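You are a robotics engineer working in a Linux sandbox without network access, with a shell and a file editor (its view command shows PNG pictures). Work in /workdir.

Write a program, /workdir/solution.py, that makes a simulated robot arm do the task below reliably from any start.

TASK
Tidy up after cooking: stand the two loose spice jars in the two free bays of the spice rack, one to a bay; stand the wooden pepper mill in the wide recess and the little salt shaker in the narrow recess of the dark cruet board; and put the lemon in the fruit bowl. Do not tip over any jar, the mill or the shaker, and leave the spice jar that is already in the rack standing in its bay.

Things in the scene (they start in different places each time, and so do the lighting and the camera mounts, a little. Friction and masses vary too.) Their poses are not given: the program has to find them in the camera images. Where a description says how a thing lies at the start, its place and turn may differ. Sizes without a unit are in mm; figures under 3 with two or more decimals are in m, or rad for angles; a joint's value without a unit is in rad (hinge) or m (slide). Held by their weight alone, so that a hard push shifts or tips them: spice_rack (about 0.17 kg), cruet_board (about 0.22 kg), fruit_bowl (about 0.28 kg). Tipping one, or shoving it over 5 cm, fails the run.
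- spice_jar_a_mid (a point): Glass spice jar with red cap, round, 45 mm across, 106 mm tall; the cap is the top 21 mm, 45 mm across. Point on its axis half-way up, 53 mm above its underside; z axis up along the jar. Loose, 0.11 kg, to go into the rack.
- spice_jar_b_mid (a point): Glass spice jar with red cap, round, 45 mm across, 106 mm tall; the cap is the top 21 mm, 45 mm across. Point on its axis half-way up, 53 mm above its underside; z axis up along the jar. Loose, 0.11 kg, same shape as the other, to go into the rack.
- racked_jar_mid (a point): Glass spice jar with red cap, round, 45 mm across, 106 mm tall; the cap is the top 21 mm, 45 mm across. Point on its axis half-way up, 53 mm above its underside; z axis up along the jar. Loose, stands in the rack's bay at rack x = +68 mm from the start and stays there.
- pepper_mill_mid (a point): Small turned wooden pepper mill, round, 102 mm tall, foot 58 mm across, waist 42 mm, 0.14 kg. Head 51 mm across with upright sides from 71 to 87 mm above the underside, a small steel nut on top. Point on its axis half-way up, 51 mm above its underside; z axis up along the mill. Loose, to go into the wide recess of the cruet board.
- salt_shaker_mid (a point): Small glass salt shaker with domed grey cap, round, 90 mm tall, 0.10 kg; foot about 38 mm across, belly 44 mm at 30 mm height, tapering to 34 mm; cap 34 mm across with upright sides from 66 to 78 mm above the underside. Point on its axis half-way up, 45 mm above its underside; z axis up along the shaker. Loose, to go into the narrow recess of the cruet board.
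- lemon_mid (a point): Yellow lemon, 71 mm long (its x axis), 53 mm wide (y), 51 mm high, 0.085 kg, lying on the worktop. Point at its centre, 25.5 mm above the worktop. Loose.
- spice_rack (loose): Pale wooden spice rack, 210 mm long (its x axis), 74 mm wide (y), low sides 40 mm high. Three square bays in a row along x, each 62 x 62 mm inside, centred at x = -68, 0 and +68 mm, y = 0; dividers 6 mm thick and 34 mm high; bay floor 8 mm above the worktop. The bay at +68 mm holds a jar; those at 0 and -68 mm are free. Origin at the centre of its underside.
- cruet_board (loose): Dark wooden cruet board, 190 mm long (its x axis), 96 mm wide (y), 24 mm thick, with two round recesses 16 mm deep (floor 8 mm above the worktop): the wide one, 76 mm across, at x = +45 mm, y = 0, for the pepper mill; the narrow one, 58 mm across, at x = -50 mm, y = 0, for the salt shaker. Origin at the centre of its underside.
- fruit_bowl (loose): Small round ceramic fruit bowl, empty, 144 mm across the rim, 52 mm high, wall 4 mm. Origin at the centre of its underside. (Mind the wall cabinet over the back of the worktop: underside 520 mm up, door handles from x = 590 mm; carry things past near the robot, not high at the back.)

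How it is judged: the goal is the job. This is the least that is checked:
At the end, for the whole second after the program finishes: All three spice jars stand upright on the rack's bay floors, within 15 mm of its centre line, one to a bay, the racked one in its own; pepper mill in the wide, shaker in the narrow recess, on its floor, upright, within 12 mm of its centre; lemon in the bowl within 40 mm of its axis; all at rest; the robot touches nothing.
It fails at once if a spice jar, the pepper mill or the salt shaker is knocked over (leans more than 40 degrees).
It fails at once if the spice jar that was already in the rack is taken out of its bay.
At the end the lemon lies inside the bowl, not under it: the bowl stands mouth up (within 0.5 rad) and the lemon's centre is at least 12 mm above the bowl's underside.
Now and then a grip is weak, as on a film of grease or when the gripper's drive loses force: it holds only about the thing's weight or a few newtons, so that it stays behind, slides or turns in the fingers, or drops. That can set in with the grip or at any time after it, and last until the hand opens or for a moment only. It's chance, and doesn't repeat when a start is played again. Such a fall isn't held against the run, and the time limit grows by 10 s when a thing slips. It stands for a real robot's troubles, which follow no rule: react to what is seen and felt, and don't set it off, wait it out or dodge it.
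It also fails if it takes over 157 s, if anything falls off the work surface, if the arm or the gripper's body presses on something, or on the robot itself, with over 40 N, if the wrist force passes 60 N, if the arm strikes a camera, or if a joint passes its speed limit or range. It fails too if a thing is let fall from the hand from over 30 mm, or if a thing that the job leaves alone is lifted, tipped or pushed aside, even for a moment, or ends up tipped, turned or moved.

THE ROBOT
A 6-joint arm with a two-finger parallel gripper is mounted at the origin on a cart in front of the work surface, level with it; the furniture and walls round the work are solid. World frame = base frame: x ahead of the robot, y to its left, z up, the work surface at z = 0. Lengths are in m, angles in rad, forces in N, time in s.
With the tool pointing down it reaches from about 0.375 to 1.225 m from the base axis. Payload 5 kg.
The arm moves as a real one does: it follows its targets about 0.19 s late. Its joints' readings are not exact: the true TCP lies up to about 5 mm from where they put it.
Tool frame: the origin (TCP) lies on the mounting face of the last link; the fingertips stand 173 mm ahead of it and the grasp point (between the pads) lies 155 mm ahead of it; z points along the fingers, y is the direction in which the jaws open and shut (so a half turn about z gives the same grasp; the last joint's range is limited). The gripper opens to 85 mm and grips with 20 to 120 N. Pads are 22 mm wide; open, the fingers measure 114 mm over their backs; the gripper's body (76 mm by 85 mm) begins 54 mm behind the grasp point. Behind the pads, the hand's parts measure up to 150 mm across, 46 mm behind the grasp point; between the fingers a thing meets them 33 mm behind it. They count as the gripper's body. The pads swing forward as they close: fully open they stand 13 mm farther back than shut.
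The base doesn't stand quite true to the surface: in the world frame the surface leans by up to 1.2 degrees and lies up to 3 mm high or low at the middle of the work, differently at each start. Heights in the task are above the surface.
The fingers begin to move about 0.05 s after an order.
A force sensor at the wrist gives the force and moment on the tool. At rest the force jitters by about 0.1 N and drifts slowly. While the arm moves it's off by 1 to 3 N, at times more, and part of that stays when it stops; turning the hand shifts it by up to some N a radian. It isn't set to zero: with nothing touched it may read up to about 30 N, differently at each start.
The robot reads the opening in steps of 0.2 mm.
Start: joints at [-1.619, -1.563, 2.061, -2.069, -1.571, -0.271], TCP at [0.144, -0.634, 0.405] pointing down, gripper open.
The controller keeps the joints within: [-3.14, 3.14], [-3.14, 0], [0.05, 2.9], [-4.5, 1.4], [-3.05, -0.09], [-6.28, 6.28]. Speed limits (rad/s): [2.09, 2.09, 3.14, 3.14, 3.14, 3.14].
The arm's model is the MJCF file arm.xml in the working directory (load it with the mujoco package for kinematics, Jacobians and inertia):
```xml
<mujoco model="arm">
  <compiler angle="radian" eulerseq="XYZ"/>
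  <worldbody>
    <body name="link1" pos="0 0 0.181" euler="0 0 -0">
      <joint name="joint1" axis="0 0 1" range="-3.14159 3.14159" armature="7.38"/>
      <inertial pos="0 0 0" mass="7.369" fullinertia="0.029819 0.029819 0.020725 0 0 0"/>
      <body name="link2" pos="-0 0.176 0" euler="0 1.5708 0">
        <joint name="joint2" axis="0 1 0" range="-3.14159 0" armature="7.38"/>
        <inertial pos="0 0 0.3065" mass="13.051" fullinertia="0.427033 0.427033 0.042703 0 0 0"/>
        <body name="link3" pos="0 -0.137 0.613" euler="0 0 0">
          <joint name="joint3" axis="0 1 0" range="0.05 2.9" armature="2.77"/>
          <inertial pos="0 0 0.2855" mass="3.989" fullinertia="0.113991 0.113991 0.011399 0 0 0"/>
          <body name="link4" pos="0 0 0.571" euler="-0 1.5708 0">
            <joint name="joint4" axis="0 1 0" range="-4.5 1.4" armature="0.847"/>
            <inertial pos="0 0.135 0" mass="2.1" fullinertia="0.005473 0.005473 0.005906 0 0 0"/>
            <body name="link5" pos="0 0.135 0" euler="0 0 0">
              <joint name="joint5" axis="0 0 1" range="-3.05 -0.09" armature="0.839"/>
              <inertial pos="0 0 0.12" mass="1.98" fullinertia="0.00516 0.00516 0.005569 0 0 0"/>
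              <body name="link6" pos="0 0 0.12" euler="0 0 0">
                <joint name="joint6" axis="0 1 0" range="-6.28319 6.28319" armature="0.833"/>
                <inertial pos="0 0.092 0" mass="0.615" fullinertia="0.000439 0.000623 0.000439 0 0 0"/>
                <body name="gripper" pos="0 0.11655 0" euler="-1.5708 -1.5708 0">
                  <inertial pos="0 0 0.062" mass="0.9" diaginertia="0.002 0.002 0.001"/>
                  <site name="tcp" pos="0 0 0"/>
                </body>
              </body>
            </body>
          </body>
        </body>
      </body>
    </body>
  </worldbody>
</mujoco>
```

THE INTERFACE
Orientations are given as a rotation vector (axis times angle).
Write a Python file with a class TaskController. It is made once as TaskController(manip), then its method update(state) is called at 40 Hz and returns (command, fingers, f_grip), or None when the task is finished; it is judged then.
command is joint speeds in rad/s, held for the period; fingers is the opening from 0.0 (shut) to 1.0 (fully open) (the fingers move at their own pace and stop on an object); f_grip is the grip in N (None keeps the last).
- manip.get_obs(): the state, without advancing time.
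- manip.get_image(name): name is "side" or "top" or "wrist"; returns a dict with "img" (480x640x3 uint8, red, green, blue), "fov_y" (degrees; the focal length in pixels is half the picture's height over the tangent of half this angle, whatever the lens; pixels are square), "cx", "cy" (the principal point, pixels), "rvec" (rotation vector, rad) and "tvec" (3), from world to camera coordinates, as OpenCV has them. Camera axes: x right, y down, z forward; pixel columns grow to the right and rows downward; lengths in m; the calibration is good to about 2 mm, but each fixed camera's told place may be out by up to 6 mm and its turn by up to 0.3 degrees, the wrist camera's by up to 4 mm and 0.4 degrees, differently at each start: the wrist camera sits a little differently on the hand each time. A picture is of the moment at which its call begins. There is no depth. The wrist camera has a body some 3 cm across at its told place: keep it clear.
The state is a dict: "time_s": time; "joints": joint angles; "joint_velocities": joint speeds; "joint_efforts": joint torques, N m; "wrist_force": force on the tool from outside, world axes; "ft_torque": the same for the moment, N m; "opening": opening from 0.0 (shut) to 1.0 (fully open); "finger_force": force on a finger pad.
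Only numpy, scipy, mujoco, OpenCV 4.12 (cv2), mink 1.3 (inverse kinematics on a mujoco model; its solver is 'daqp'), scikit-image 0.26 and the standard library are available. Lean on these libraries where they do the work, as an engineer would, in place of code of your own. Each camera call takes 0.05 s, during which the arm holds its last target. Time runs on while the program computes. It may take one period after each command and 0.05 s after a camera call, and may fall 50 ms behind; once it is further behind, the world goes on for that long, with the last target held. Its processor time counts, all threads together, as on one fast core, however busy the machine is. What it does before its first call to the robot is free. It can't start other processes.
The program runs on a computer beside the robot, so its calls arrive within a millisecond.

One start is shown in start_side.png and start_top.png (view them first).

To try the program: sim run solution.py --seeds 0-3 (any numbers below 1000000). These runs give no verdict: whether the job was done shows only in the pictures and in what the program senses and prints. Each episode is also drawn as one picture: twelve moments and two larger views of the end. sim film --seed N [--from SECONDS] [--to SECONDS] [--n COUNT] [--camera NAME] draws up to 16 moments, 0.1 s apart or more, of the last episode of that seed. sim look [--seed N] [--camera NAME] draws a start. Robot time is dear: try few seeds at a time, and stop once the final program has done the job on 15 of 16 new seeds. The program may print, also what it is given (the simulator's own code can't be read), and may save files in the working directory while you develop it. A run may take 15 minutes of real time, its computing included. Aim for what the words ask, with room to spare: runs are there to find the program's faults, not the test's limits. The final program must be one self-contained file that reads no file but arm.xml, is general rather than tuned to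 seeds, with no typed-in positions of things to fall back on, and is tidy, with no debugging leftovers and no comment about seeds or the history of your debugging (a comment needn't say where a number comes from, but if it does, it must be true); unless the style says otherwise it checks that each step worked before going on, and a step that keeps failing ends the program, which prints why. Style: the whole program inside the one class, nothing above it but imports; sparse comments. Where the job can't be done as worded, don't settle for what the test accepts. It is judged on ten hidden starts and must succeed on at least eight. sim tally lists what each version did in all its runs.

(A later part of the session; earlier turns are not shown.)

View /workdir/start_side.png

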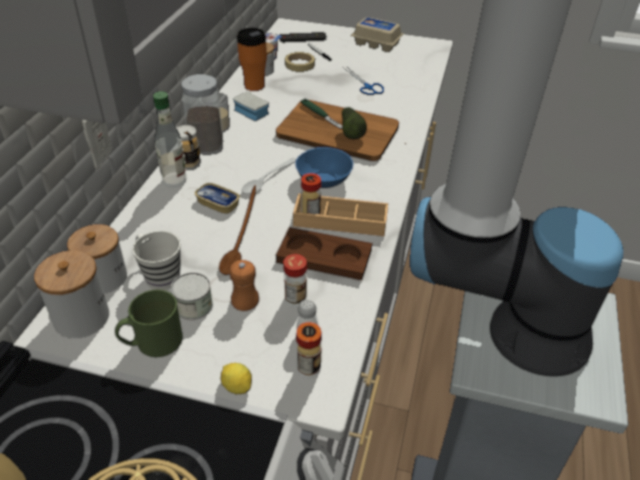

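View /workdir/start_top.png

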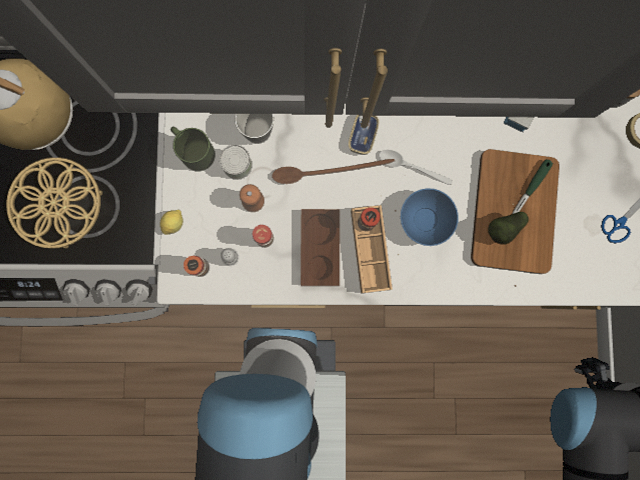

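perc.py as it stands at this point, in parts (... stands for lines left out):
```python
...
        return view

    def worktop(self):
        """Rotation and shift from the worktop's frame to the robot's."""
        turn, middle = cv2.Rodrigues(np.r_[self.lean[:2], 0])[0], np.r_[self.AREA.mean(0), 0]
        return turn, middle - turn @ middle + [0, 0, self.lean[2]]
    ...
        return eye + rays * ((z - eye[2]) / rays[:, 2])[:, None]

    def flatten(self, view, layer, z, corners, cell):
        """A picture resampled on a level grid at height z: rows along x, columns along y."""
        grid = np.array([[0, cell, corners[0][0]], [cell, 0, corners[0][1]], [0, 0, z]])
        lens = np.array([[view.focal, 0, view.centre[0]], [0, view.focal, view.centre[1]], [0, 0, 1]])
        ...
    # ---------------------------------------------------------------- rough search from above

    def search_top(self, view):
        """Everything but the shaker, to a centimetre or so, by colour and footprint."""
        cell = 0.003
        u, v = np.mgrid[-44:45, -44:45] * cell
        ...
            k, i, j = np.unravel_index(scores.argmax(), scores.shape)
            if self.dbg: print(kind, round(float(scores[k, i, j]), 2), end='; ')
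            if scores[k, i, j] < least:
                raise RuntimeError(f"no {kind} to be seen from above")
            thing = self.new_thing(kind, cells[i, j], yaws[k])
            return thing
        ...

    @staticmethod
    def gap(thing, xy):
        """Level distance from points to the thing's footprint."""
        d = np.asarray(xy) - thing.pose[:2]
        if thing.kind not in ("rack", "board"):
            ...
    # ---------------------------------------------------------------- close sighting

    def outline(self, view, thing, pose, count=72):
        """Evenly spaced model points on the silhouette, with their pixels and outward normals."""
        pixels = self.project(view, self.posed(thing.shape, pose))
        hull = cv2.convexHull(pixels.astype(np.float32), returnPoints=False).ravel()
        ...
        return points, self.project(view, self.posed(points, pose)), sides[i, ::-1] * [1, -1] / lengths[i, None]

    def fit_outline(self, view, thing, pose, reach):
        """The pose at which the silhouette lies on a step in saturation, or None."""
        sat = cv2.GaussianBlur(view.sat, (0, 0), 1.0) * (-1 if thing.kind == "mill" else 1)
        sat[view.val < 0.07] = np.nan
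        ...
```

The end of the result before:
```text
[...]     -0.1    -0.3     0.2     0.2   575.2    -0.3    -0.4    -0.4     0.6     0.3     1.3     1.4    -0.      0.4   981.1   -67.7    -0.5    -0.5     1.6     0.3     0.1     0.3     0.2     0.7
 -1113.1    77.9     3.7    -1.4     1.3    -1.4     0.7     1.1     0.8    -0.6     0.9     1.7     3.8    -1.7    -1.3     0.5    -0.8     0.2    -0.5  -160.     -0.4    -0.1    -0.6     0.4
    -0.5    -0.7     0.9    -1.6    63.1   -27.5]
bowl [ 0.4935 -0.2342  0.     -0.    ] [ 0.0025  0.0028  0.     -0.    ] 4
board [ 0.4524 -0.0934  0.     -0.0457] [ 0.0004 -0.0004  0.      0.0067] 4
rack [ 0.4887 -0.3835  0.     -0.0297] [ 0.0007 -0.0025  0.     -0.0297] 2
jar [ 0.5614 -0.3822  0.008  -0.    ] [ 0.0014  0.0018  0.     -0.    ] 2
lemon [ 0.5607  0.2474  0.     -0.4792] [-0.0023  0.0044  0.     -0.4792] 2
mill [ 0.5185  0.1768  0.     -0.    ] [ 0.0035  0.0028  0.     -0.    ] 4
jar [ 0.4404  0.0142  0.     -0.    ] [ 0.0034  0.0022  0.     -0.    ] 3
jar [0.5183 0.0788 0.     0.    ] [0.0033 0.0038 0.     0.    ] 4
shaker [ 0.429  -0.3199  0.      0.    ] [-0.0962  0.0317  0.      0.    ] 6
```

View /workdir/o0.png

View /workdir/o6.png

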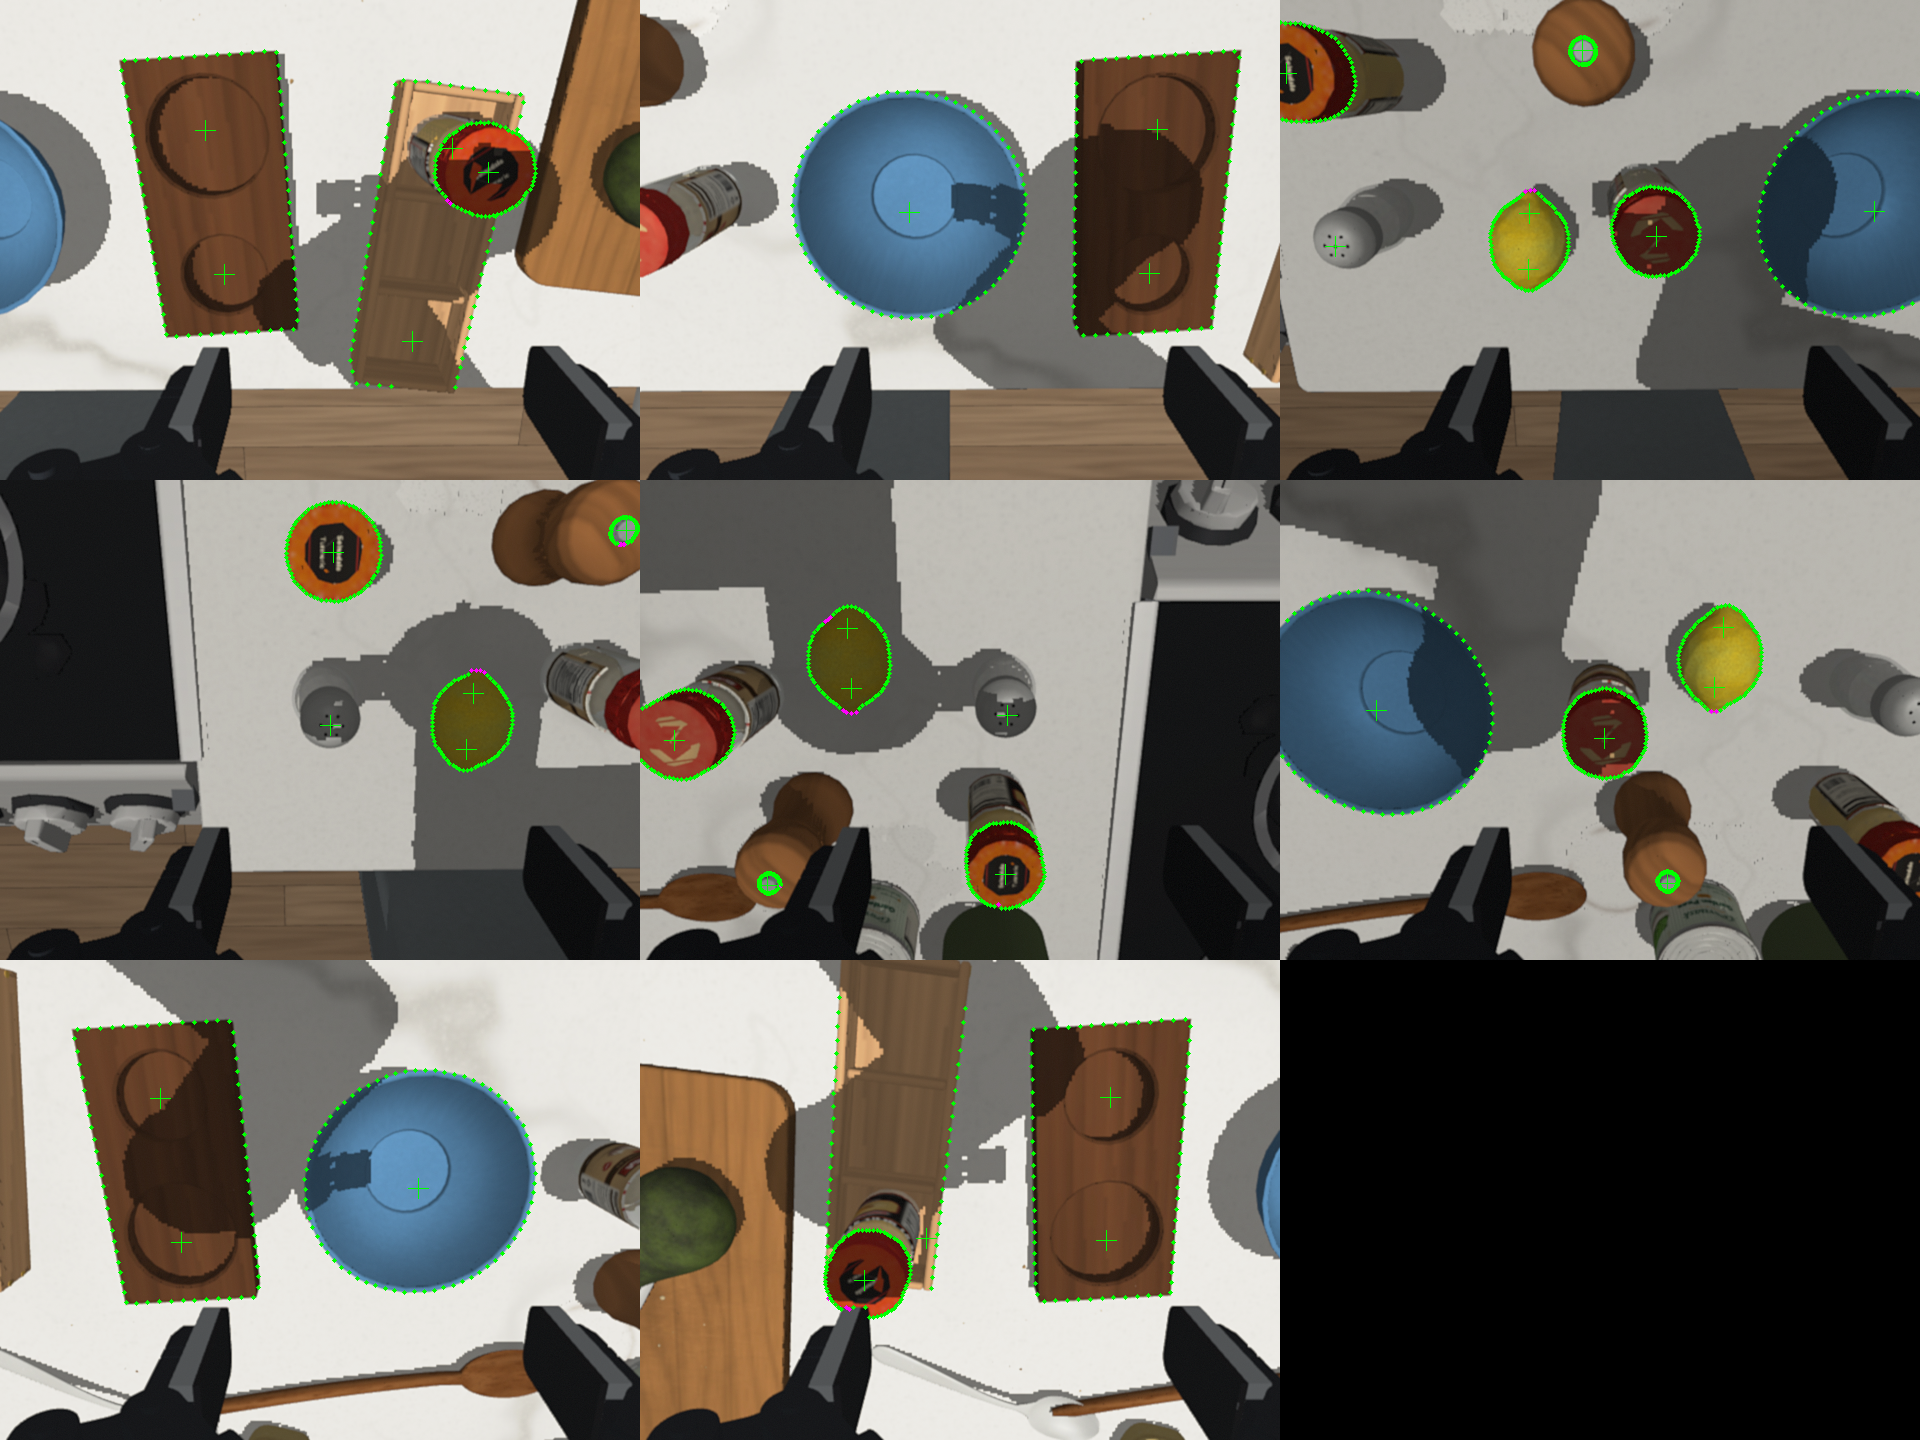

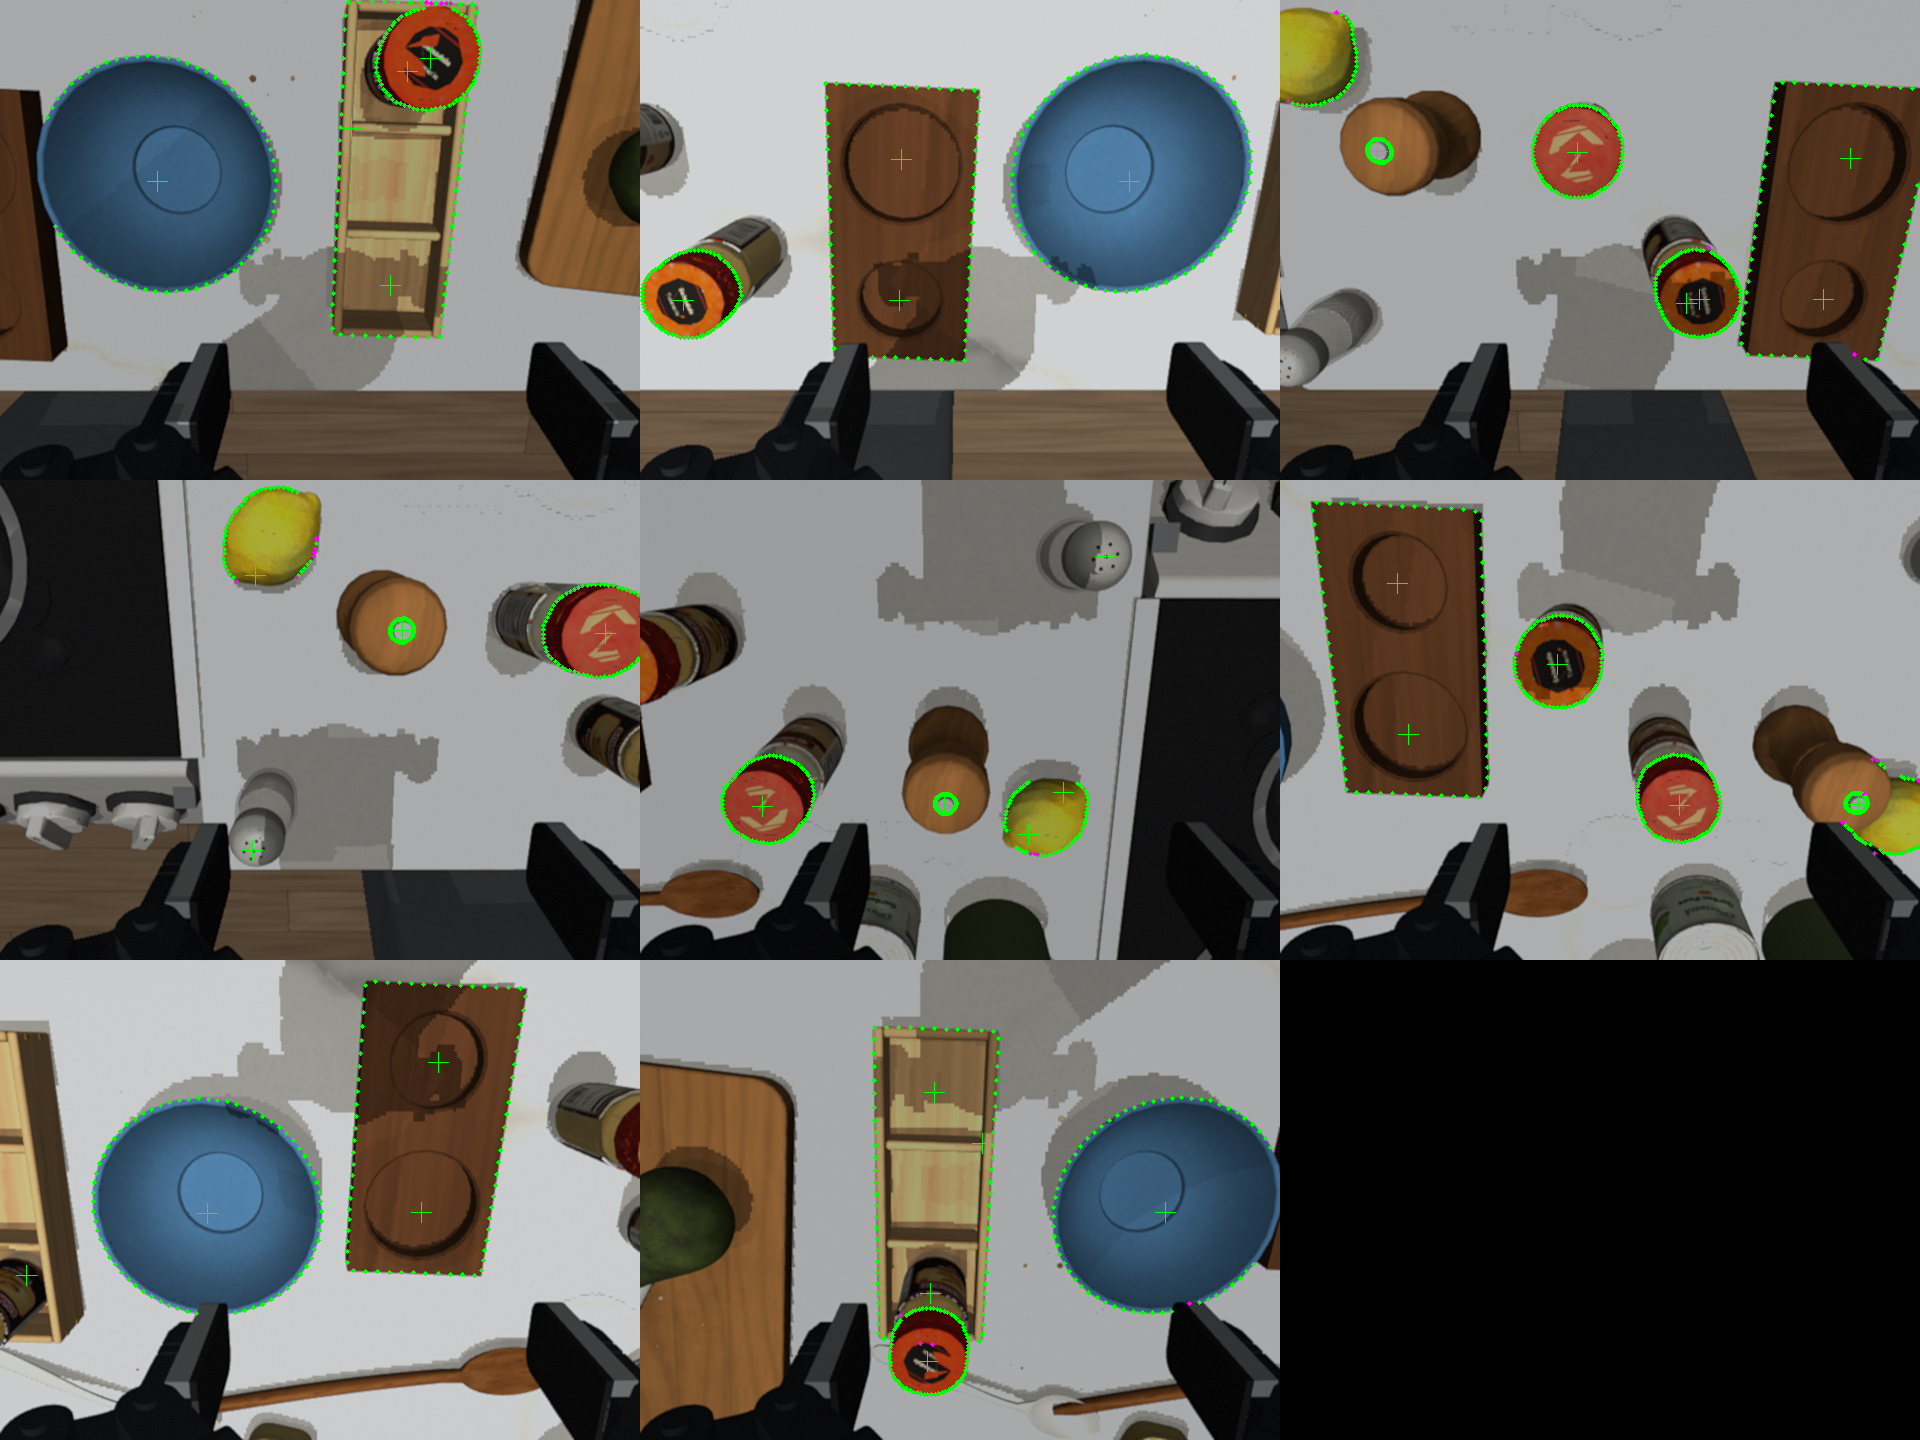

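```bash
cd /workdir; cat > solution.py <<'E'
from types import SimpleNamespace

import cv2
import mink
import mujoco
import numpy as np
from scipy import ndimage, optimize


class TaskController:
    """Finds things from above, measures them with the wrist camera, and puts them away one by one.

    Poses are (x, y, z, yaw) in the worktop's frame. The hand's is that of its grasp point, with a pitch added.
    """

    PERIOD = 0.025
    JOINT_SPEEDS = 0.8 * np.array([2.09, 2.09, 3.14, 3.14, 3.14, 3.14])
    TOOL = 0.155
    STROKE = 0.085
    GRIP = 30.0
    AREA = np.array([[0.32, -0.54], [0.64, 0.34]])  # corners of the part of the worktop that is searched
    FRONT, BACK = 0.38, 0.62                        # keep off the worktop's edge and the clutter at the back
    CABINET = (0.53, 0.18)                          # the hand is never beyond this x and above this z at once
    FLOOR = 0.008                                   # of the bays and recesses
    HOVER, SURVEY = 0.155, 0.235
    TRIES = 4

    def __init__(self, manip):
        self.manip = manip
        self.arm = mink.Configuration(mujoco.MjModel.from_xml_path("arm.xml"))
        self.reach = mink.FrameTask("tcp", "site", position_cost=1.0, orientation_cost=0.5)
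        self.mount = np.zeros(6)  # correction to the wrist camera's told pose
        self.lean = np.zeros(3)   # the worktop's tilt about x and y, and its height
        self.fingers = 1.0
        self.target = self.goal = self.state = None
        self.steps = self.tidy_up()

    def update(self, state):
        self.state = state
        if self.target is None:
            self.target = np.array(state["joints"])
        try:
            joints = next(self.steps)
        except StopIteration:
            return None
        except RuntimeError as reason:
            print(f"Stopped at {state['time_s']:.1f} s: {reason}")
            return None
        speeds = (joints - self.target) / self.PERIOD
        speeds /= max(1.0, np.max(abs(speeds) / self.JOINT_SPEEDS))
        self.target = self.target + speeds * self.PERIOD
        return speeds, self.fingers, self.GRIP

    # ---------------------------------------------------------------- the job

    def tidy_up(self):
        self.search_top(self.look("top"))
        self.goal = self.hand()
        yield from self.survey()
        jobs = [SimpleNamespace(kind=kind, holder=holder, offset=offset, tries=0, thing=None) for kind, holder, offset in (
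            ("jar", self.rack, 0.0), ("jar", self.rack, -0.068), ("mill", self.board, 0.045),
            ("shaker", self.board, -0.050), ("lemon", self.bowl, 0.0))]
        while any(job.thing is None for job in jobs):
            job, thing = self.choose(jobs)
            job.tries += 1
            if job.tries > self.TRIES:
                raise RuntimeError(f"the {thing.kind} would not go into the {job.holder.kind}")
            if (yield from self.put_away(thing, job)):
                job.thing = thing
        print("All five things were seen in their places.")

    def choose(self, jobs):
        """The farthest holder first, so that little is carried over standing things, unless the grasp is tight."""
        loose = [t for t in self.items if all(job.thing is not t for job in jobs)]
        middle = np.mean([t.pose[:2] for t in loose], 0)

        def cost(job, thing):
            tight = max(0.015 - self.grasp_yaw(thing)[1], 0)
            return (100 * tight - abs(job.holder.pose[1] - middle[1])
                    + 0.2 * np.linalg.norm(self.spot(job)[:2] - thing.pose[:2]))

        return min(((job, t) for job in jobs if job.thing is None for t in loose if t.kind == job.kind),
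                   key=lambda pair: cost(*pair))

    def spot(self, job):
        return self.posed([job.offset, 0, 0.004 if job.kind == "lemon" else self.FLOOR], job.holder.pose)

    def put_away(self, thing, job):
        yield from self.hover(thing.pose, self.grasp_yaw(thing)[0])
        if not self.locate(self.look(), thing):
            raise RuntimeError(f"the {thing.kind} is not where it was")
        if not (yield from self.pick(thing)):
            return False
        spot = self.spot(job)
        yaw = self.goal[3] if thing.kind == "lemon" else self.nearest_yaw(job.holder.pose[3])
        yield from self.carry(thing, spot, yaw, job.holder)
        self.note("over", self.in_hand(thing))
        yield from self.set_down(thing, spot)
        yield from self.release(thing)
        thing.pose[:3] = spot
        view = self.look()
        seen = self.locate(view, thing)
        self.locate(view, job.holder, 0.01)
        self.note("placed", thing.kind, seen, thing.pose[:3] - spot, self.spot(job) - spot)
        return seen

    def note(self, *what):
        pass

    def survey(self):
        """Passes over the things with the hand turned one way, then back with it turned the other."""
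        things = self.items + [self.racked, self.rack, self.board, self.bowl]
        low, high = min(t.pose[1] for t in things), max(max(t.pose[1] for t in things), self.AREA[1, 1] - 0.09)
        stops = np.linspace(low + 0.03, high - 0.04, 4)
        sightings, holes, views = [], [], []
        for yaw, ys in ((-np.pi, stops), (0.0, stops[::-1])):
            for y in ys:
                x = np.average([t.pose[0] for t in things] + [self.AREA[:, 0].mean()],
                               weights=[np.exp(-((t.pose[1] - y) / 0.08) ** 2) for t in things] + [1.0])
                yield from self.move([[min(x, self.CABINET[0]), y, self.SURVEY, yaw, 0]])
                view = self.look()
                views.append(view)
                for thing in things:
                    pose = self.sight(view, thing, thing.pose, 0.02)
                    if pose is not None:
                        sightings.append((thing, view, self.project(view, self.posed(thing.marks, pose))))
                        thing.pose[3] = pose[3]
                holes.append((*self.find_holes(view, 0.090, self.AREA), view))
        _, point, _ = max(holes, key=lambda found: found[0])
        if point is None:
            raise RuntimeError("no shaker to be seen")
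        shaker = self.new_thing("shaker", point[:2])
        sightings += [(shaker, view, self.project(view, p[None])) for _, p, view in holes
                      if p is not None and np.linalg.norm(p - point) < 0.025]
        self.items.append(shaker)
        self.things = things + [shaker]
        for holder in (self.rack, self.board, self.bowl):
            if not any(thing is holder for thing, _, _ in sightings):
                raise RuntimeError(f"the wrist camera could not make out the {holder.kind}")
        error = self.calibrate(sightings)
        self.note("cal", error, self.mount, self.lean, [round(float(h[0]), 2) for h in holes])
        if error > 3:
            raise RuntimeError("the wrist camera's pictures do not agree")
        self.orient_board(views)
        self.goal = self.hand()

    # ---------------------------------------------------------------- handling

    def opening_for(self, thing):
        return min(thing.width + 0.026, self.STROKE)

    def nearest_yaw(self, yaw):
        return (yaw + np.pi / 2) % np.pi - np.pi / 2

    def grasp_yaw(self, thing):
        """The turn of the hand that leaves most room round it, and that room."""
        if thing.kind == "lemon":
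            turns = np.radians([0, -8, 8, -16, 16])
            yaws = self.nearest_yaw(thing.pose[3] + turns)
        else:
            yaws = turns = np.radians(np.arange(-90, 91, 10))
        across = np.c_[-np.sin(yaws), np.cos(yaws)][:, None] * np.linspace(-1, 1, 9)[:, None]
        room = np.full(len(yaws), 0.03)
        grasp = thing.pose[2] + thing.grasp
        for above, half, thick in ((-0.024, self.opening_for(thing) / 2 + 0.008, 0.014), (0.025, 0.060, 0.020)):
            points = thing.pose[:2] + across * half
            for other in self.things:
                if other is not thing and other.pose[2] + other.height > grasp + above:
                    room = np.minimum(room, self.gap(other, points).min(1) - thick)
            if above < 0:
                room = np.minimum(room, np.maximum(self.BACK - points[..., 0].max(1), 0.008))
        best = np.argmax(room - 0.006 * abs(turns))
        return yaws[best], room[best]

    def hover(self, pose, yaw):
        """Brings the open hand over a place, above everything that stands."""
        self.fingers = 1.0
        here, there = self.goal.copy(), np.r_[pose[:2], self.HOVER, yaw, 0]
        here[2] = max(here[2], self.HOVER)
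        between = there.copy()
        between[0] = min(there[0], self.CABINET[0]) if here[2] > self.CABINET[1] else there[0]
        yield from self.move([here, between, there])

    def pick(self, thing):
        self.fingers = self.opening_for(thing) / self.STROKE
        above = np.r_[thing.pose[:2], self.goal[2], self.grasp_yaw(thing)[0], 0]
        if abs(above[3] - self.goal[3]) > np.pi / 2:
            above[3] -= np.pi * np.sign(above[3] - self.goal[3])
        if np.linalg.norm((above - self.goal) * [1, 1, 1, 0.05, 0]) > 0.004:
            yield from self.move([above])
        grasp = above.copy()
        grasp[2] = thing.pose[2] + thing.grasp
        if not (yield from self.move([above, grasp], 0.13, self.touch(9))):
            yield from self.move([above], 0.1)
            return False
        before = self.state["wrist_force"].copy()
        self.fingers = 0.0
        yield from self.await_fingers()
        self.note("grip", thing.kind, self.state["opening"] * self.STROKE, self.state["finger_force"], self.state["wrist_force"] - before, self.in_hand(thing))
        if abs(self.state["opening"] * self.STROKE - thing.width) > 0.012:
            yield from self.release(thing)
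            return False
        return True

    def in_hand(self, thing):
        """Where the thing is seen, in the hand's axes, from where the grasp should hold it."""
        hand = self.hand()
        pose = hand[:4] - [0, 0, thing.grasp, 0]
        seen = self.sight(self.look(), thing, pose, 0.012)
        return None if seen is None else self.posed(seen[:3] - pose[:3], np.r_[0, 0, 0, -hand[3]])[:2]

    def carry(self, thing, spot, yaw, holder):
        """Takes the lowest and shortest of a fan of curves, rising only where something is in the way."""
        start, end = self.goal[:2], spot[:2]
        u = np.linspace(0, 1, 60)[:, None]
        side = (end - start)[::-1] * [1, -1] / max(np.linalg.norm(end - start), 1e-3)
        bends = np.mgrid[-6:7, -6:7].reshape(2, -1, 1, 1) * 0.04
        paths = start + u * (end - start) + 3 * u * (1 - u) * (bends[0] * (1 - u) + bends[1] * u) * side
        along = np.linalg.norm(np.diff(paths, axis=1, prepend=paths[:, :1]), axis=2).cumsum(1)
        wide = 0.045 if thing.kind == "lemon" else thing.radius
        under = np.full(along.shape, max(thing.pose[2], spot[2]) + 0.02)
        for other in self.things:
            if other is not thing:
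                top, gap = other.pose[2] + other.height, self.gap(other, paths)
                under = np.maximum(under, np.where(gap < wide + 0.012, top + 0.018, 0))
                under = np.maximum(under, np.where(gap < 0.06, top + 0.03 - thing.grasp, 0))
        apart = np.maximum(abs(along[:, :, None] - along[:, None]) - 0.015, 0)
        heights = (under[:, None] - apart).max(2) + thing.grasp
        heights[:, -1] = heights[:, -3:].max(1)
        x = paths[..., 0]
        outside = np.maximum(min(self.FRONT, start[0], end[0]) - x, x - max(self.BACK - 0.04, start[0], end[0]))
        cabinet = np.minimum(x - self.CABINET[0], heights - self.CABINET[1])
        k = np.argmin(along[:, -1] + 4 * heights.max(1) + 4 * heights.mean(1)
                      + 50 * outside.clip(0).max(1) + 50 * cabinet.clip(0).max(1))
        yaws = self.goal[3] + (yaw - self.goal[3]) * u
        self.note("carry", along[k, -1], heights[k].max() - thing.grasp, cabinet[k].max(), outside[k].max())
        yield from self.move(np.c_[paths[k], heights[k], yaws, 0 * u], 0.25)

    def set_down(self, thing, spot):
        near = np.r_[spot[:2], spot[2] + thing.grasp + 0.005, self.goal[3:]]
        if (yield from self.move([near], 0.09, self.touch(7))):
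            touched = not (yield from self.move([near - [0, 0, 0.012, 0, 0]], 0.012, self.touch(3)))
            self.note("touch", touched, self.hand()[2] - thing.grasp - spot[2])
        else:
            self.note("early touch", self.hand()[2] - thing.grasp - spot[2])

    def release(self, thing):
        self.fingers = min(self.state["opening"] + 0.018 / self.STROKE, 1.0)
        yield from self.await_fingers()
        yield from self.move([np.r_[self.goal[:2], self.HOVER, self.goal[3:]]], 0.2, settle=False)
        self.fingers = 1.0
        yield from self.settle()
        yield from self.await_fingers()

    # ---------------------------------------------------------------- motion

    def worktop(self):
        """Rotation and shift from the worktop's frame to the robot's."""
        turn, middle = cv2.Rodrigues(np.r_[self.lean[:2], 0])[0], np.r_[self.AREA.mean(0), 0]
        return turn, middle - turn @ middle + [0, 0, self.lean[2]]

    def hand(self):
        self.arm.update(self.state["joints"])
        frame = self.arm.get_transform_frame_to_world("tcp", "site").as_matrix()
        tilt, rise = self.worktop()
        axes = tilt.T @ frame[:3, :3]
        yaw = np.arctan2(axes[0, 1], -axes[1, 1])
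        if self.goal is not None:
            yaw = np.unwrap([self.goal[3], yaw])[1]
        return np.r_[(frame[:3, 3] - rise) @ tilt + self.TOOL * axes[:, 2], yaw, np.arctan2(-axes[2, 0], -axes[2, 2])]

    def joints_for(self, pose, guess):
        tilt, rise = self.worktop()
        axes = tilt @ mink.SO3.from_rpy_radians(np.pi, pose[4], pose[3]).as_matrix()
        origin = tilt @ pose[:3] + rise - self.TOOL * axes[:, 2]
        self.reach.set_target(mink.SE3.from_rotation_and_translation(mink.SO3.from_matrix(axes), origin))
        self.arm.update(guess)
        for _ in range(2):
            self.arm.integrate_inplace(mink.solve_ik(self.arm, [self.reach], 1.0, "daqp", 1e-6), 1.0)
        return self.arm.q

    def move(self, poses, speed=0.4, stop=None, settle=True):
        """Follows the poses with the corners rounded. False if stop() cut the move short."""
        poses = np.vstack([self.goal, poses])
        along = np.r_[0, np.linalg.norm(np.diff(poses, axis=0) * [1, 1, 1, 0.5 * speed, 0.9 * speed], axis=1).cumsum()]
        ticks = np.linspace(0, along[-1], int(along[-1] / speed / self.PERIOD) + 2)
        ramp = 2 * int(2 + 12 * speed) + 1
        ticks = np.convolve(np.pad(ticks, ramp - 1, "edge"), np.ones(ramp) / ramp, "valid")
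        path = np.column_stack([np.interp(ticks, along, column) for column in poses.T])
        path = ndimage.uniform_filter1d(np.pad(path, ((1, 1), (0, 0)), "edge"), 3, axis=0, mode="nearest")
        mismatch = self.target - self.joints_for(self.goal, self.target)
        for i, pose in enumerate(path):
            self.goal = pose
            yield self.joints_for(pose, self.target) + mismatch * (1 - (i + 1) / len(path))
            if stop and stop():
                return (yield from self.halt())
        return (yield from self.settle(stop)) if settle else True

    def settle(self, stop=None):
        for _ in range(60):
            if np.max(abs(self.state["joints"] - self.target)) < 0.001:
                return True
            yield self.target
            if stop and stop():
                return (yield from self.halt())
        raise RuntimeError("the arm is held back by something")

    def halt(self):
        """Pulls the target, which runs ahead of the arm, back to where the arm is."""
        joints, self.goal = np.array(self.state["joints"]), self.hand()
        for _ in range(12):
            yield joints
        return False

    def touch(self, newtons):
        rest = np.array(self.state["wrist_force"])
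        return lambda: np.linalg.norm((self.state["wrist_force"] - rest) * [0.6, 0.6, 1]) > newtons

    def await_fingers(self):
        openings = []
        while len(openings) < 6 or (np.ptp(openings[-4:]) > 0.004 and len(openings) < 80):
            yield self.target
            openings.append(self.state["opening"])

    # ---------------------------------------------------------------- models

    @staticmethod
    def rings(*levels):
        a = np.linspace(0, 2 * np.pi, 48, endpoint=False)
        return np.vstack([np.c_[r * np.cos(a), r * np.sin(a), np.full(48, z)] for r, z in levels])

    @staticmethod
    def box(length, width, height):
        return np.array([[x * length / 2, y * width / 2, z] for x in (-1, 1) for y in (-1, 1) for z in (0, height)])

    def new_thing(self, kind, xy, yaw=0.0):
        """shape: the convex part whose outline is fitted; marks: the points the thing is located by."""
        lemon = self.rings(*[(0.026 * np.cos(a), 0.033 * np.sin(a)) for a in np.linspace(-1.4, 1.4, 9)])
        height, radius, grasp, width, shape, marks = {
            "jar": (0.106, 0.0225, 0.086, 0.045, self.rings((0.0225, 0.085), (0.0225, 0.106)), [[0, 0, 0.106]]),
            "mill": (0.102, 0.029, 0.080, 0.051, self.rings((0.0055, 0.097), (0.0055, 0.102)), [[0, 0, 0.102]]),
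            "shaker": (0.090, 0.022, 0.077, 0.034, None, [[0, 0, 0.090]]),
            "lemon": (0.051, 0.036, 0.026, 0.053, lemon[:, ::-1] + [0, 0, 0.0255], [[0, 0, 0.0255]]),
            "bowl": (0.052, 0.072, None, None, self.rings((0.072, 0.052), (0.035, 0)), [[0, 0, 0.052]]),
            "rack": (0.040, None, None, None, self.box(0.210, 0.074, 0.040), [[-0.07, 0, 0.04], [0.07, 0, 0.04]]),
            "board": (0.024, None, None, None, self.box(0.190, 0.096, 0.024), [[-0.05, 0, 0.024], [0.05, 0, 0.024]]),
        }[kind]
        return SimpleNamespace(kind=kind, pose=np.r_[xy, 0.0, yaw], height=height, radius=radius, grasp=grasp,
                               width=width, shape=shape, marks=np.array(marks, float))

    @staticmethod
    def posed(points, pose):
        c, s = np.cos(pose[3]), np.sin(pose[3])
        return np.asarray(points) @ np.array([[c, s, 0], [-s, c, 0], [0, 0, 1]]) + pose[:3]

    @staticmethod
    def gap(thing, xy):
        """Level distance from points to the thing's footprint."""
        d = np.asarray(xy) - thing.pose[:2]
        if thing.radius:
            return np.linalg.norm(d, axis=-1) - thing.radius
        c, s = np.cos(thing.pose[3]), np.sin(thing.pose[3])
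        out = abs(d @ np.array([[c, -s], [s, c]])) - thing.shape.max(0)[:2]
        return np.linalg.norm(np.maximum(out, 0), axis=-1) + np.minimum(out.max(-1), 0)

    # ---------------------------------------------------------------- cameras

    def look(self, name="wrist"):
        """A picture as hue, saturation and value, balanced so that the worktop is white."""
        shot = self.manip.get_image(name)
        sample = shot["img"][::6, ::6].reshape(-1, 3).astype(float)
        black = max(np.percentile(sample.min(1), 1) - 6, 0)
        grey = sample[sample.min(1) >= 0.72 * sample.max(1)]
        white = np.median(grey[grey.sum(1) >= np.percentile(grey.sum(1), 60)], 0)
        curve = (np.maximum(np.arange(256)[:, None, None] - black, 0) + 2) / (white - black + 2)
        hue, sat, val = cv2.split(cv2.cvtColor(cv2.LUT(shot["img"], curve.astype(np.float32)), cv2.COLOR_RGB2HSV))
        hue[hue > 300] -= 360
        view = SimpleNamespace(name=name, hue=hue, sat=sat, val=val, centre=np.array([shot["cx"], shot["cy"]]),
                               focal=len(hue) / 2 / np.tan(np.radians(shot["fov_y"]) / 2),
                               told=(cv2.Rodrigues(np.array(shot["rvec"]))[0], np.array(shot["tvec"])))
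        self.aim(view)
        return view

    def aim(self, view):
        (turn, shift), (tilt, rise) = view.told, self.worktop()
        view.turn, view.shift = turn @ tilt, turn @ rise + shift
        if view.name == "wrist":
            skew = cv2.Rodrigues(self.mount[:3])[0]
            view.turn, view.shift = skew @ view.turn, skew @ view.shift + self.mount[3:]

    @staticmethod
    def project(view, points):
        p = points @ view.turn.T + view.shift
        return p[..., :2] / p[..., 2:] * view.focal + view.centre

    @staticmethod
    def unproject(view, pixels, z):
        rays = np.c_[(pixels - view.centre) / view.focal, np.ones(len(pixels))] @ view.turn
        eye = -view.shift @ view.turn
        return eye + rays * ((z - eye[2]) / rays[:, 2])[:, None]

    @staticmethod
    def flatten(view, layer, z, corners, cell):
        """A picture resampled on a level grid at height z: rows along x, columns along y."""
        grid = np.array([[0, cell, corners[0][0]], [cell, 0, corners[0][1]], [0, 0, z]])
        lens = np.array([[view.focal, 0, view.centre[0]], [0, view.focal, view.centre[1]], [0, 0, 1]])
        warp = lens @ (view.turn @ grid + np.outer(view.shift, [0, 0, 1]))
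        rows, columns = np.round((corners[1] - corners[0]) / cell).astype(int)
        return cv2.warpPerspective(layer.astype(np.float32), warp, (columns, rows),
                                   flags=cv2.INTER_LINEAR | cv2.WARP_INVERSE_MAP)

    @staticmethod
    def sample(layer, pixels):
        return cv2.remap(layer, pixels.astype(np.float32), None, cv2.INTER_LINEAR, borderValue=np.nan)

    # ---------------------------------------------------------------- rough search from above

    def search_top(self, view):
        """Everything but the shaker, to a centimetre or so, by colour and footprint."""
        cell = 0.003
        u, v = np.mgrid[-44:45, -44:45] * cell
        r = np.hypot(u, v)
        free = np.ones(self.flatten(view, view.sat, 0, self.AREA, cell).shape, bool)
        cells = np.moveaxis(np.indices(free.shape), 0, -1) * cell + self.AREA[0]

        def tinted(low, high, sat=0.22):
            return (view.hue > low) & (view.hue < high) & (view.sat > sat) & (view.val > 0.08)

        def match(layer, z, inside, outside):
            flat, kernel = self.flatten(view, layer, z, self.AREA, cell), inside / inside.sum() - outside / outside.sum()
            return cv2.filter2D(flat, -1, kernel, borderType=cv2.BORDER_CONSTANT)

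        def best(kind, scores, least, yaws=(0.0,)):
            scores = np.where(free, np.reshape(scores, (-1,) + free.shape), -9)
            k, i, j = np.unravel_index(scores.argmax(), scores.shape)
            if scores[k, i, j] < least:
                raise RuntimeError(f"no {kind} to be seen from above")
            return self.new_thing(kind, cells[i, j], yaws[k])

        def claim(thing):
            free[self.gap(thing, cells) < 0.015] = False
            return thing

        def oblong(kind, layer, z, length, width):
            yaws = np.radians(np.arange(-90, 90, 3))
            outs = [np.maximum(abs(u * np.cos(a) + v * np.sin(a)) - length / 2,
                               abs(v * np.cos(a) - u * np.sin(a)) - width / 2) for a in yaws]
            return best(kind, [match(layer, z, out < 0, (out > 0.003) & (out < 0.012)) for out in outs], 0.45, yaws)

        self.bowl = claim(best("bowl", match(tinted(170, 270), 0.052, r < 0.072, (r > 0.075) & (r < 0.085)), 0.6))
        self.board = claim(oblong("board", tinted(0, 25), 0.020, 0.190, 0.096))
        self.rack = oblong("rack", tinted(22, 70, 0.18), 0.030, 0.210, 0.074)
        red = tinted(-25, 26, 0.42) * view.sat * (view.val > 0.25)
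        caps = match(red, 0.106, (r > 0.014) & (r < 0.021), (r > 0.027) & (r < 0.034))
        self.racked = best("jar", caps * (self.gap(self.rack, cells) < 0), 0.25)
        self.racked.pose[2] = self.FLOOR
        if (self.racked.pose[:2] - self.rack.pose[:2]) @ [np.cos(self.rack.pose[3]), np.sin(self.rack.pose[3])] < 0:
            self.rack.pose[3] += np.pi
        claim(self.rack)
        lemon = claim(best("lemon", match(tinted(40, 75, 0.3), 0.0255, r < 0.027, (r > 0.038) & (r < 0.045)), 0.6))
        wood = match(tinted(14, 38), 0.092, (r > 0.009) & (r < 0.023), (r > 0.04) & (r < 0.046))
        nut = match(view.sat, 0.100, (r > 0.008) & (r < 0.014), r < 0.004)
        mill = claim(best("mill", wood + 2 * nut, 1.0))
        self.items = [lemon, mill] + [claim(best("jar", caps, 0.25)) for _ in range(2)]

    # ---------------------------------------------------------------- measuring with the wrist camera

    def locate(self, view, thing, reach=0.02):
        pose = self.sight(view, thing, thing.pose, reach)
        if pose is not None:
            self.note("locate", thing.kind, pose - thing.pose)
            thing.pose = pose
        return pose is not None

    def sight(self, view, thing, pose, reach):
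        """The thing's pose, looked for within reach of the given one and at its height, or None."""
        mark = self.posed(thing.marks.mean(0), pose)
        if np.any(abs(self.project(view, mark) - view.centre) > [310, 235]):
            return None
        if thing.kind == "shaker":
            _, point = self.find_holes(view, mark[2], pose[:2] + np.outer([-1, 1], [reach + 0.01] * 2))
            return None if point is None else np.r_[point[:2], pose[2:]]
        found = self.fit_outline(view, thing, pose, reach)
        if found is None:
            return None
        point = self.unproject(view, self.project(view, self.posed(thing.marks.mean(0)[None], found)), mark[2])[0]
        return np.r_[point[:2], pose[2], found[3]]

    def outline(self, view, thing, pose, count=72):
        """Evenly spaced model points on the silhouette, with their pixels and outward normals."""
        pixels = self.project(view, self.posed(thing.shape, pose))
        hull = cv2.convexHull(pixels.astype(np.float32), returnPoints=False).ravel()
        hull = np.r_[hull, hull[0]]
        sides = np.diff(pixels[hull], axis=0)
        lengths = np.linalg.norm(sides, axis=1)
        at = np.interp((np.arange(count) + 0.5) / count * lengths.sum(), np.r_[0, lengths.cumsum()], range(len(hull)))
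        i, part = at.astype(int), (at % 1)[:, None]
        points = thing.shape[hull[i]] * (1 - part) + thing.shape[hull[i + 1]] * part
        return points, self.project(view, self.posed(points, pose)), sides[i, ::-1] * [1, -1] / lengths[i, None]

    def fit_outline(self, view, thing, pose, reach):
        """The pose at which the silhouette lies on a step in saturation, or None."""
        nut, lemon = thing.kind == "mill", thing.kind == "lemon"
        sat = cv2.GaussianBlur(view.sat, (0, 0), 1.0) * (-1 if nut else 1)
        sat[view.val < 0.05] = np.nan
        mark = self.posed(thing.marks.mean(0)[None], pose)
        span = reach * view.focal / (view.turn @ mark[0] + view.shift)[2]
        shifts = np.mgrid[-15:16, -15:16].reshape(2, -1).T * span / 15
        turns = np.radians(np.arange(0, 180, 20)) if lemon else [0.0]
        scores = []
        for turn in turns:
            _, pixels, normals = self.outline(view, thing, pose + [0, 0, 0, turn])
            moved, band = pixels + shifts[:, None], normals * max(span / 10, 2 if nut else 4)
            scores.append(np.nan_to_num(self.sample(sat, moved - band) - self.sample(sat, moved + band)).clip(max=0.6).sum(1))
        k, i = np.unravel_index(np.argmax(scores), np.shape(scores))
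        start = pose = pose + np.r_[(self.unproject(view, self.project(view, mark) + shifts[i], mark[0, 2]) - mark)[0], turns[k]]
        stiffness = np.array([0, 0, 600 if nut else 200, 1])
        for width in (6, 4) if thing.kind in ("jar", "mill") else (12, 8, 4):
            points, pixels, normals = self.outline(view, thing, pose)
            offsets = np.arange(-width - 1, width + 1.1, 0.5)
            profile = self.sample(sat, pixels[:, None] + offsets[:, None] * normals[:, None])
            drop = np.nan_to_num(profile[:, :-4] - profile[:, 4:])
            good = drop.max(1) > 0.1
            if good.sum() < 24:
                return None
            edges = (pixels + offsets[2:-2][drop.argmax(1), None] * normals)[good]
            points, normals = points[good], normals[good]

            def misfit(p):
                across = ((self.project(view, self.posed(points, p)) - edges) * normals).sum(1)
                return np.r_[across, (p - start) * stiffness]

            fit = optimize.least_squares(misfit, pose, loss="cauchy", x_scale=[1e-3, 1e-3, 1e-3, 1e-2], max_nfev=8)
            pose = fit.x
        on = abs(fit.fun[:-4]) < (3.0 if lemon else 1.8)
        pinned = np.linalg.eigvalsh(normals[on].T @ normals[on])[0] > 5
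        return pose if pinned and on.sum() >= (50 if nut else 28) else None

    def find_holes(self, view, z, corners):
        """The score and the middle of the seven holes in the shaker's cap; the middle is None if they are not seen."""
        cell, ring = 0.0004, 0.0065
        seen = self.unproject(view, np.array([[0, 0], [640, 0], [0, 480], [640, 480]]), z)[:, :2]
        corners = np.array([np.maximum(corners[0], seen.min(0)), np.minimum(corners[1], seen.max(0))])
        if np.any(corners[1] - corners[0] < 0.02):
            return 0.0, None
        light = cv2.GaussianBlur(np.log(self.flatten(view, view.val, z, corners, cell) + 0.02), (0, 0), 1.0)
        spots = cv2.morphologyEx(light, cv2.MORPH_BLACKHAT, cv2.getStructuringElement(cv2.MORPH_ELLIPSE, (11, 11)))
        pale = cv2.blur(self.flatten(view, (view.sat < 0.25) & (view.val > 0.12), z, corners, cell), (41, 41))
        wide = np.pad(cv2.dilate(spots, np.ones((3, 3))), 20)
        rows, columns = np.nonzero((spots > 0.15) & (spots == wide[20:-20, 20:-20]) & (pale > 0.75))
        if not len(rows):
            return 0.0, None
        angles = np.radians(np.arange(0, 360, 5)).reshape(6, 12)

        def around(turn):
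            down, right = (np.round(ring / cell * f(angles + turn)).astype(int) + 20 for f in (np.cos, np.sin))
            return wide[rows[:, None, None] + down, columns[:, None, None] + right]

        scores = (np.minimum(around(0).min(1), spots[rows, columns, None]) - np.median(around(np.pi / 6), 1)).max(1)
        k = scores.argmax()
        return scores[k], np.r_[corners[0] + np.array([rows[k], columns[k]]) * cell, z] if scores[k] > 0.17 else None

    def calibrate(self, sightings):
        """Fits the wrist camera's mount, the worktop's lean and all poses together; returns the misfit in pixels."""
        spread = np.r_[[0.004] * 3, [0.0025] * 3, 0.012, 0.012, 0.004]
        views = {id(view): view for _, view, _ in sightings}.values()
        start = np.array([thing.pose[[0, 1, 3]] for thing in self.things]).ravel()

        def misfit(x):
            self.mount, self.lean = x[:6], x[6:9]
            for view in views:
                self.aim(view)
            for thing, pose in zip(self.things, x[9:].reshape(-1, 3)):
                thing.pose[[0, 1, 3]] = pose
            errors = [(self.project(view, self.posed(thing.marks, thing.pose)) - pixels).ravel()
                      * (0.3 if thing.kind == "lemon" else 1) for thing, view, pixels in sightings]
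            return np.concatenate(errors + [x[:9] / spread, x[9:] - start])

        x = np.r_[self.mount, self.lean, start]
        for loss in ("linear", "cauchy"):
            x = optimize.least_squares(misfit, x, loss=loss, f_scale=1.5, x_scale="jac", max_nfev=12, ftol=1e-3).x
        return np.percentile(abs(misfit(x)[:-len(x)]), 80)

    def orient_board(self, views):
        """Turns the board's x axis towards the wide recess, going by which way round the rims show."""
        def rims(pose):
            total = 0.0
            for view in views:
                for x, radius in ((0.045, 0.038), (-0.050, 0.029)):
                    circles = self.rings(*[(radius + d, 0.024) for d in (-0.0015, 0.0015)]) + [x, 0, 0]
                    inner, outer = self.sample(view.val, self.project(view, self.posed(circles, pose)).reshape(2, -1, 2))
                    total += np.nansum(abs(inner - outer) / (inner + outer))
            return total

        self.note("rims", rims(self.board.pose), rims(self.board.pose + [0, 0, 0, np.pi]))
        self.board.pose = max(self.board.pose, self.board.pose + [0, 0, 0, np.pi], key=rims)
E
cat > devtail.py <<'E'

import pickle, time
np.set_printoptions(precision=4, suppress=True, linewidth=220)
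_Base = TaskController
class _Spy:
    def __init__(s, m, c): s.m = m; s.c = c
    def get_obs(s): return s.m.get_obs()
    def get_image(s, n):
        d = s.m.get_image(n)
        s.c.shots.append(dict(d, name=n, t=s.c.state['time_s'], q=s.c.state['joints'], mount=s.c.mount.copy(), lean=s.c.lean.copy()))
        return d
class TaskController(_Base):
    def __init__(s, m):
        s.shots = []; s.log = []
        _Base.__init__(s, _Spy(m, s))
    def note(s, *w):
        print('%.1f' % s.state['time_s'], *[round(float(x), 4) if isinstance(x, (float, np.floating)) else x for x in w])
    def update(s, st):
        r = None
        try:
            r = _Base.update(s, st)
            s.log.append((dict(st), None if s.goal is None else s.goal.copy(), s.fingers))
        finally:
            if r is None:
                tag = '%.5f' % s.shots[0]['tvec'][0]
                print('tag', tag)
                pickle.dump((s.shots, s.log), open(f'data/r{tag}.pkl', 'wb'))
        return r
E
cat solution.py devtail.py > dev.py; time sim run dev.py --seeds 0-1
```

```text
seed 0: ran (64.55 s, 0.53 s of it while the program computed)
  peaks (forces smoothed over 0.04 s; joint_speed as a share of its limit): {'wrist_N': 19.08, 'joint_speed': 0.63}
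  printed:
    13.2 cal 0.4507 [-0.0023 -0.0015 -0.0029  0.0015  0.0025 -0.0004] [ 0.01   -0.0077  0.0029] [0.0, 0.0, 0.03, 0.66, 0.56, 0.0, 0.02, 0.0]
    13.2 rims 64.9439 17.5159
    15.3 locate jar [ 0.0001 -0.0001  0.     -0.0471]
    16.9 grip jar 0.0436 30.3377 [-0.3133  0.1166  2.2995] [-0.0004 -0.0004]
    16.9 carry 0.4471 0.07 -0.0532 -0.0649
    19.6 over [-0.0004 -0.0004]
    21.8 touch True 0.0005
    23.2 locate jar [0.0003 0.0001 0.     0.0267]
    23.2 locate rack [ 0.0001 -0.0002  0.      0.0009]
    23.2 placed jar True [0.0003 0.0001 0.    ] [ 0.0001 -0.0002  0.    ]
    25.6 locate jar [-0.0002 -0.0001  0.      0.0708]
    27.1 grip jar 0.0436 30.3667 [-0.0666  0.0668  2.0883] [-0.0002 -0.0005]
    27.1 carry 0.6397 0.07 -0.025 0.0
    30.7 over [-0.0003 -0.0005]
    32.7 touch True 0.0009
    34.2 locate jar [ 0.0001  0.0004  0.     -0.0471]
    34.2 placed jar True [0.0001 0.0004 0.    ] [0. 0. 0.]
    36.3 locate mill [-0.0003  0.0003  0.      0.5098]
    37.9 grip mill 0.0496 30.8961 [-0.7675  0.4919  5.0923] [-0.0001 -0.0004]
    37.9 carry 0.3472 0.07 -0.03 -0.0039
    40.3 over None
    42.1 touch True 0.0019
    43.5 locate mill [ 0.0001 -0.0001  0.     -0.5476]
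    43.5 locate board [-0.0005  0.0001  0.      0.0006]
    43.5 placed mill True [ 0.0001 -0.0001  0.    ] [-0.0005  0.0001  0.    ]
    45.6 locate shaker [-0.0004 -0.0004  0.      0.    ]
    47.2 grip shaker 0.0324 28.7987 [-0.8317 -0.4484  5.59  ] [-0.0003 -0.0012]
    47.2 carry 0.5222 0.07 -0.033 -0.0328
    50.3 over [-0.0001 -0.0012]
    52.0 touch True 0.0026
    53.5 locate shaker [ 0.0012 -0.0032  0.      0.    ]
    53.5 locate board [-0.0004 -0.0005  0.     -0.0002]
    53.5 placed shaker True [ 0.0012 -0.0032  0.    ] [-0.0004 -0.0005  0.    ]
    55.3 locate lemon [ 0.0005 -0.0004  0.      0.0226]
    57.4 grip lemon 0.0501 27.9836 [-7.8774 -0.3103 17.2915] [-0.0008 -0.0005]
    57.4 carry 0.2178 0.07 -0.084 -0.069
    59.2 over [-0.0014 -0.0004]
    61.4 touch True 0.0012
    63.2 locate lemon [-0.0004 -0.0004  0.      0.0317]
    63.2 locate bowl [ 0.0002 -0.0005  0.     -0.0122]
    63.2 placed lemon True [-0.0004 -0.0004  0.    ] [ 0.0002 -0.0005  0.    ]
    All five things were seen in their places.
    tag -0.05779
seed 1: stopped at 39.86 s: the force at the wrist passed 60 N (39.86 s, 0.37 s of it while the program computed)
  peaks (forces smoothed over 0.04 s; joint_speed as a share of its limit): {'wrist_N': 64.93, 'joint_speed': 0.63}
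  printed:
    12.9 cal 0.6151 [-0.001  -0.0013 -0.0027 -0.0018  0.0022  0.0005] [-0.0014  0.0098  0.0001] [0.05, 0.01, 0.02, 0.44, 0.48, 0.02, 0.01, 0.0]
    12.9 rims 38.189 9.321
    15.2 locate mill [-0.0007  0.0005  0.     -0.0677]
    16.8 grip mill 0.0494 31.6358 [0.5972 0.1777 2.0673] [-0.0003  0.0002]
    16.8 carry 0.5834 0.124 -0.0007 -0.0268
    20.3 over [-0.0003  0.0002]
    21.4 early touch 0.0059
    22.9 locate mill [-0.      0.0007  0.      0.1877]
    22.9 locate board [-0.0007  0.001   0.     -0.0008]
    22.9 placed mill True [-0.      0.0007  0.    ] [-0.0007  0.0009  0.    ]
    25.3 locate shaker [-0.0004  0.      0.      0.    ]
    26.9 grip shaker 0.0321 29.6761 [-1.0918  0.0177  5.3735] [0.0002 0.0004]
    26.9 carry 0.6111 0.07 -0.0805 -0.0192
    30.4 over [-0.      0.0004]
    32.3 touch True 0.0001
    33.8 locate shaker [0.0004 0.0004 0.     0.    ]
    33.8 locate board [ 0.0006 -0.0004  0.      0.0015]
    33.8 placed shaker True [0.0004 0.0004 0.    ] [ 0.0006 -0.0005  0.    ]
    35.6 locate jar [ 0.0004  0.001   0.     -0.0248]
    37.2 grip jar 0.0436 31.0863 [0.6347 0.2162 2.4191] [-0.0003  0.0004]
    37.2 carry 0.2312 0.058 -0.036 -0.014
    39.0 over None
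seed 0 drawn, picture: /workdir/pics/film_14_0.png
seed 1 drawn, picture: /workdir/pics/film_14_1.png
2 run

real	2m31.935s
user	0m0.063s
sys	0m0.004s
```

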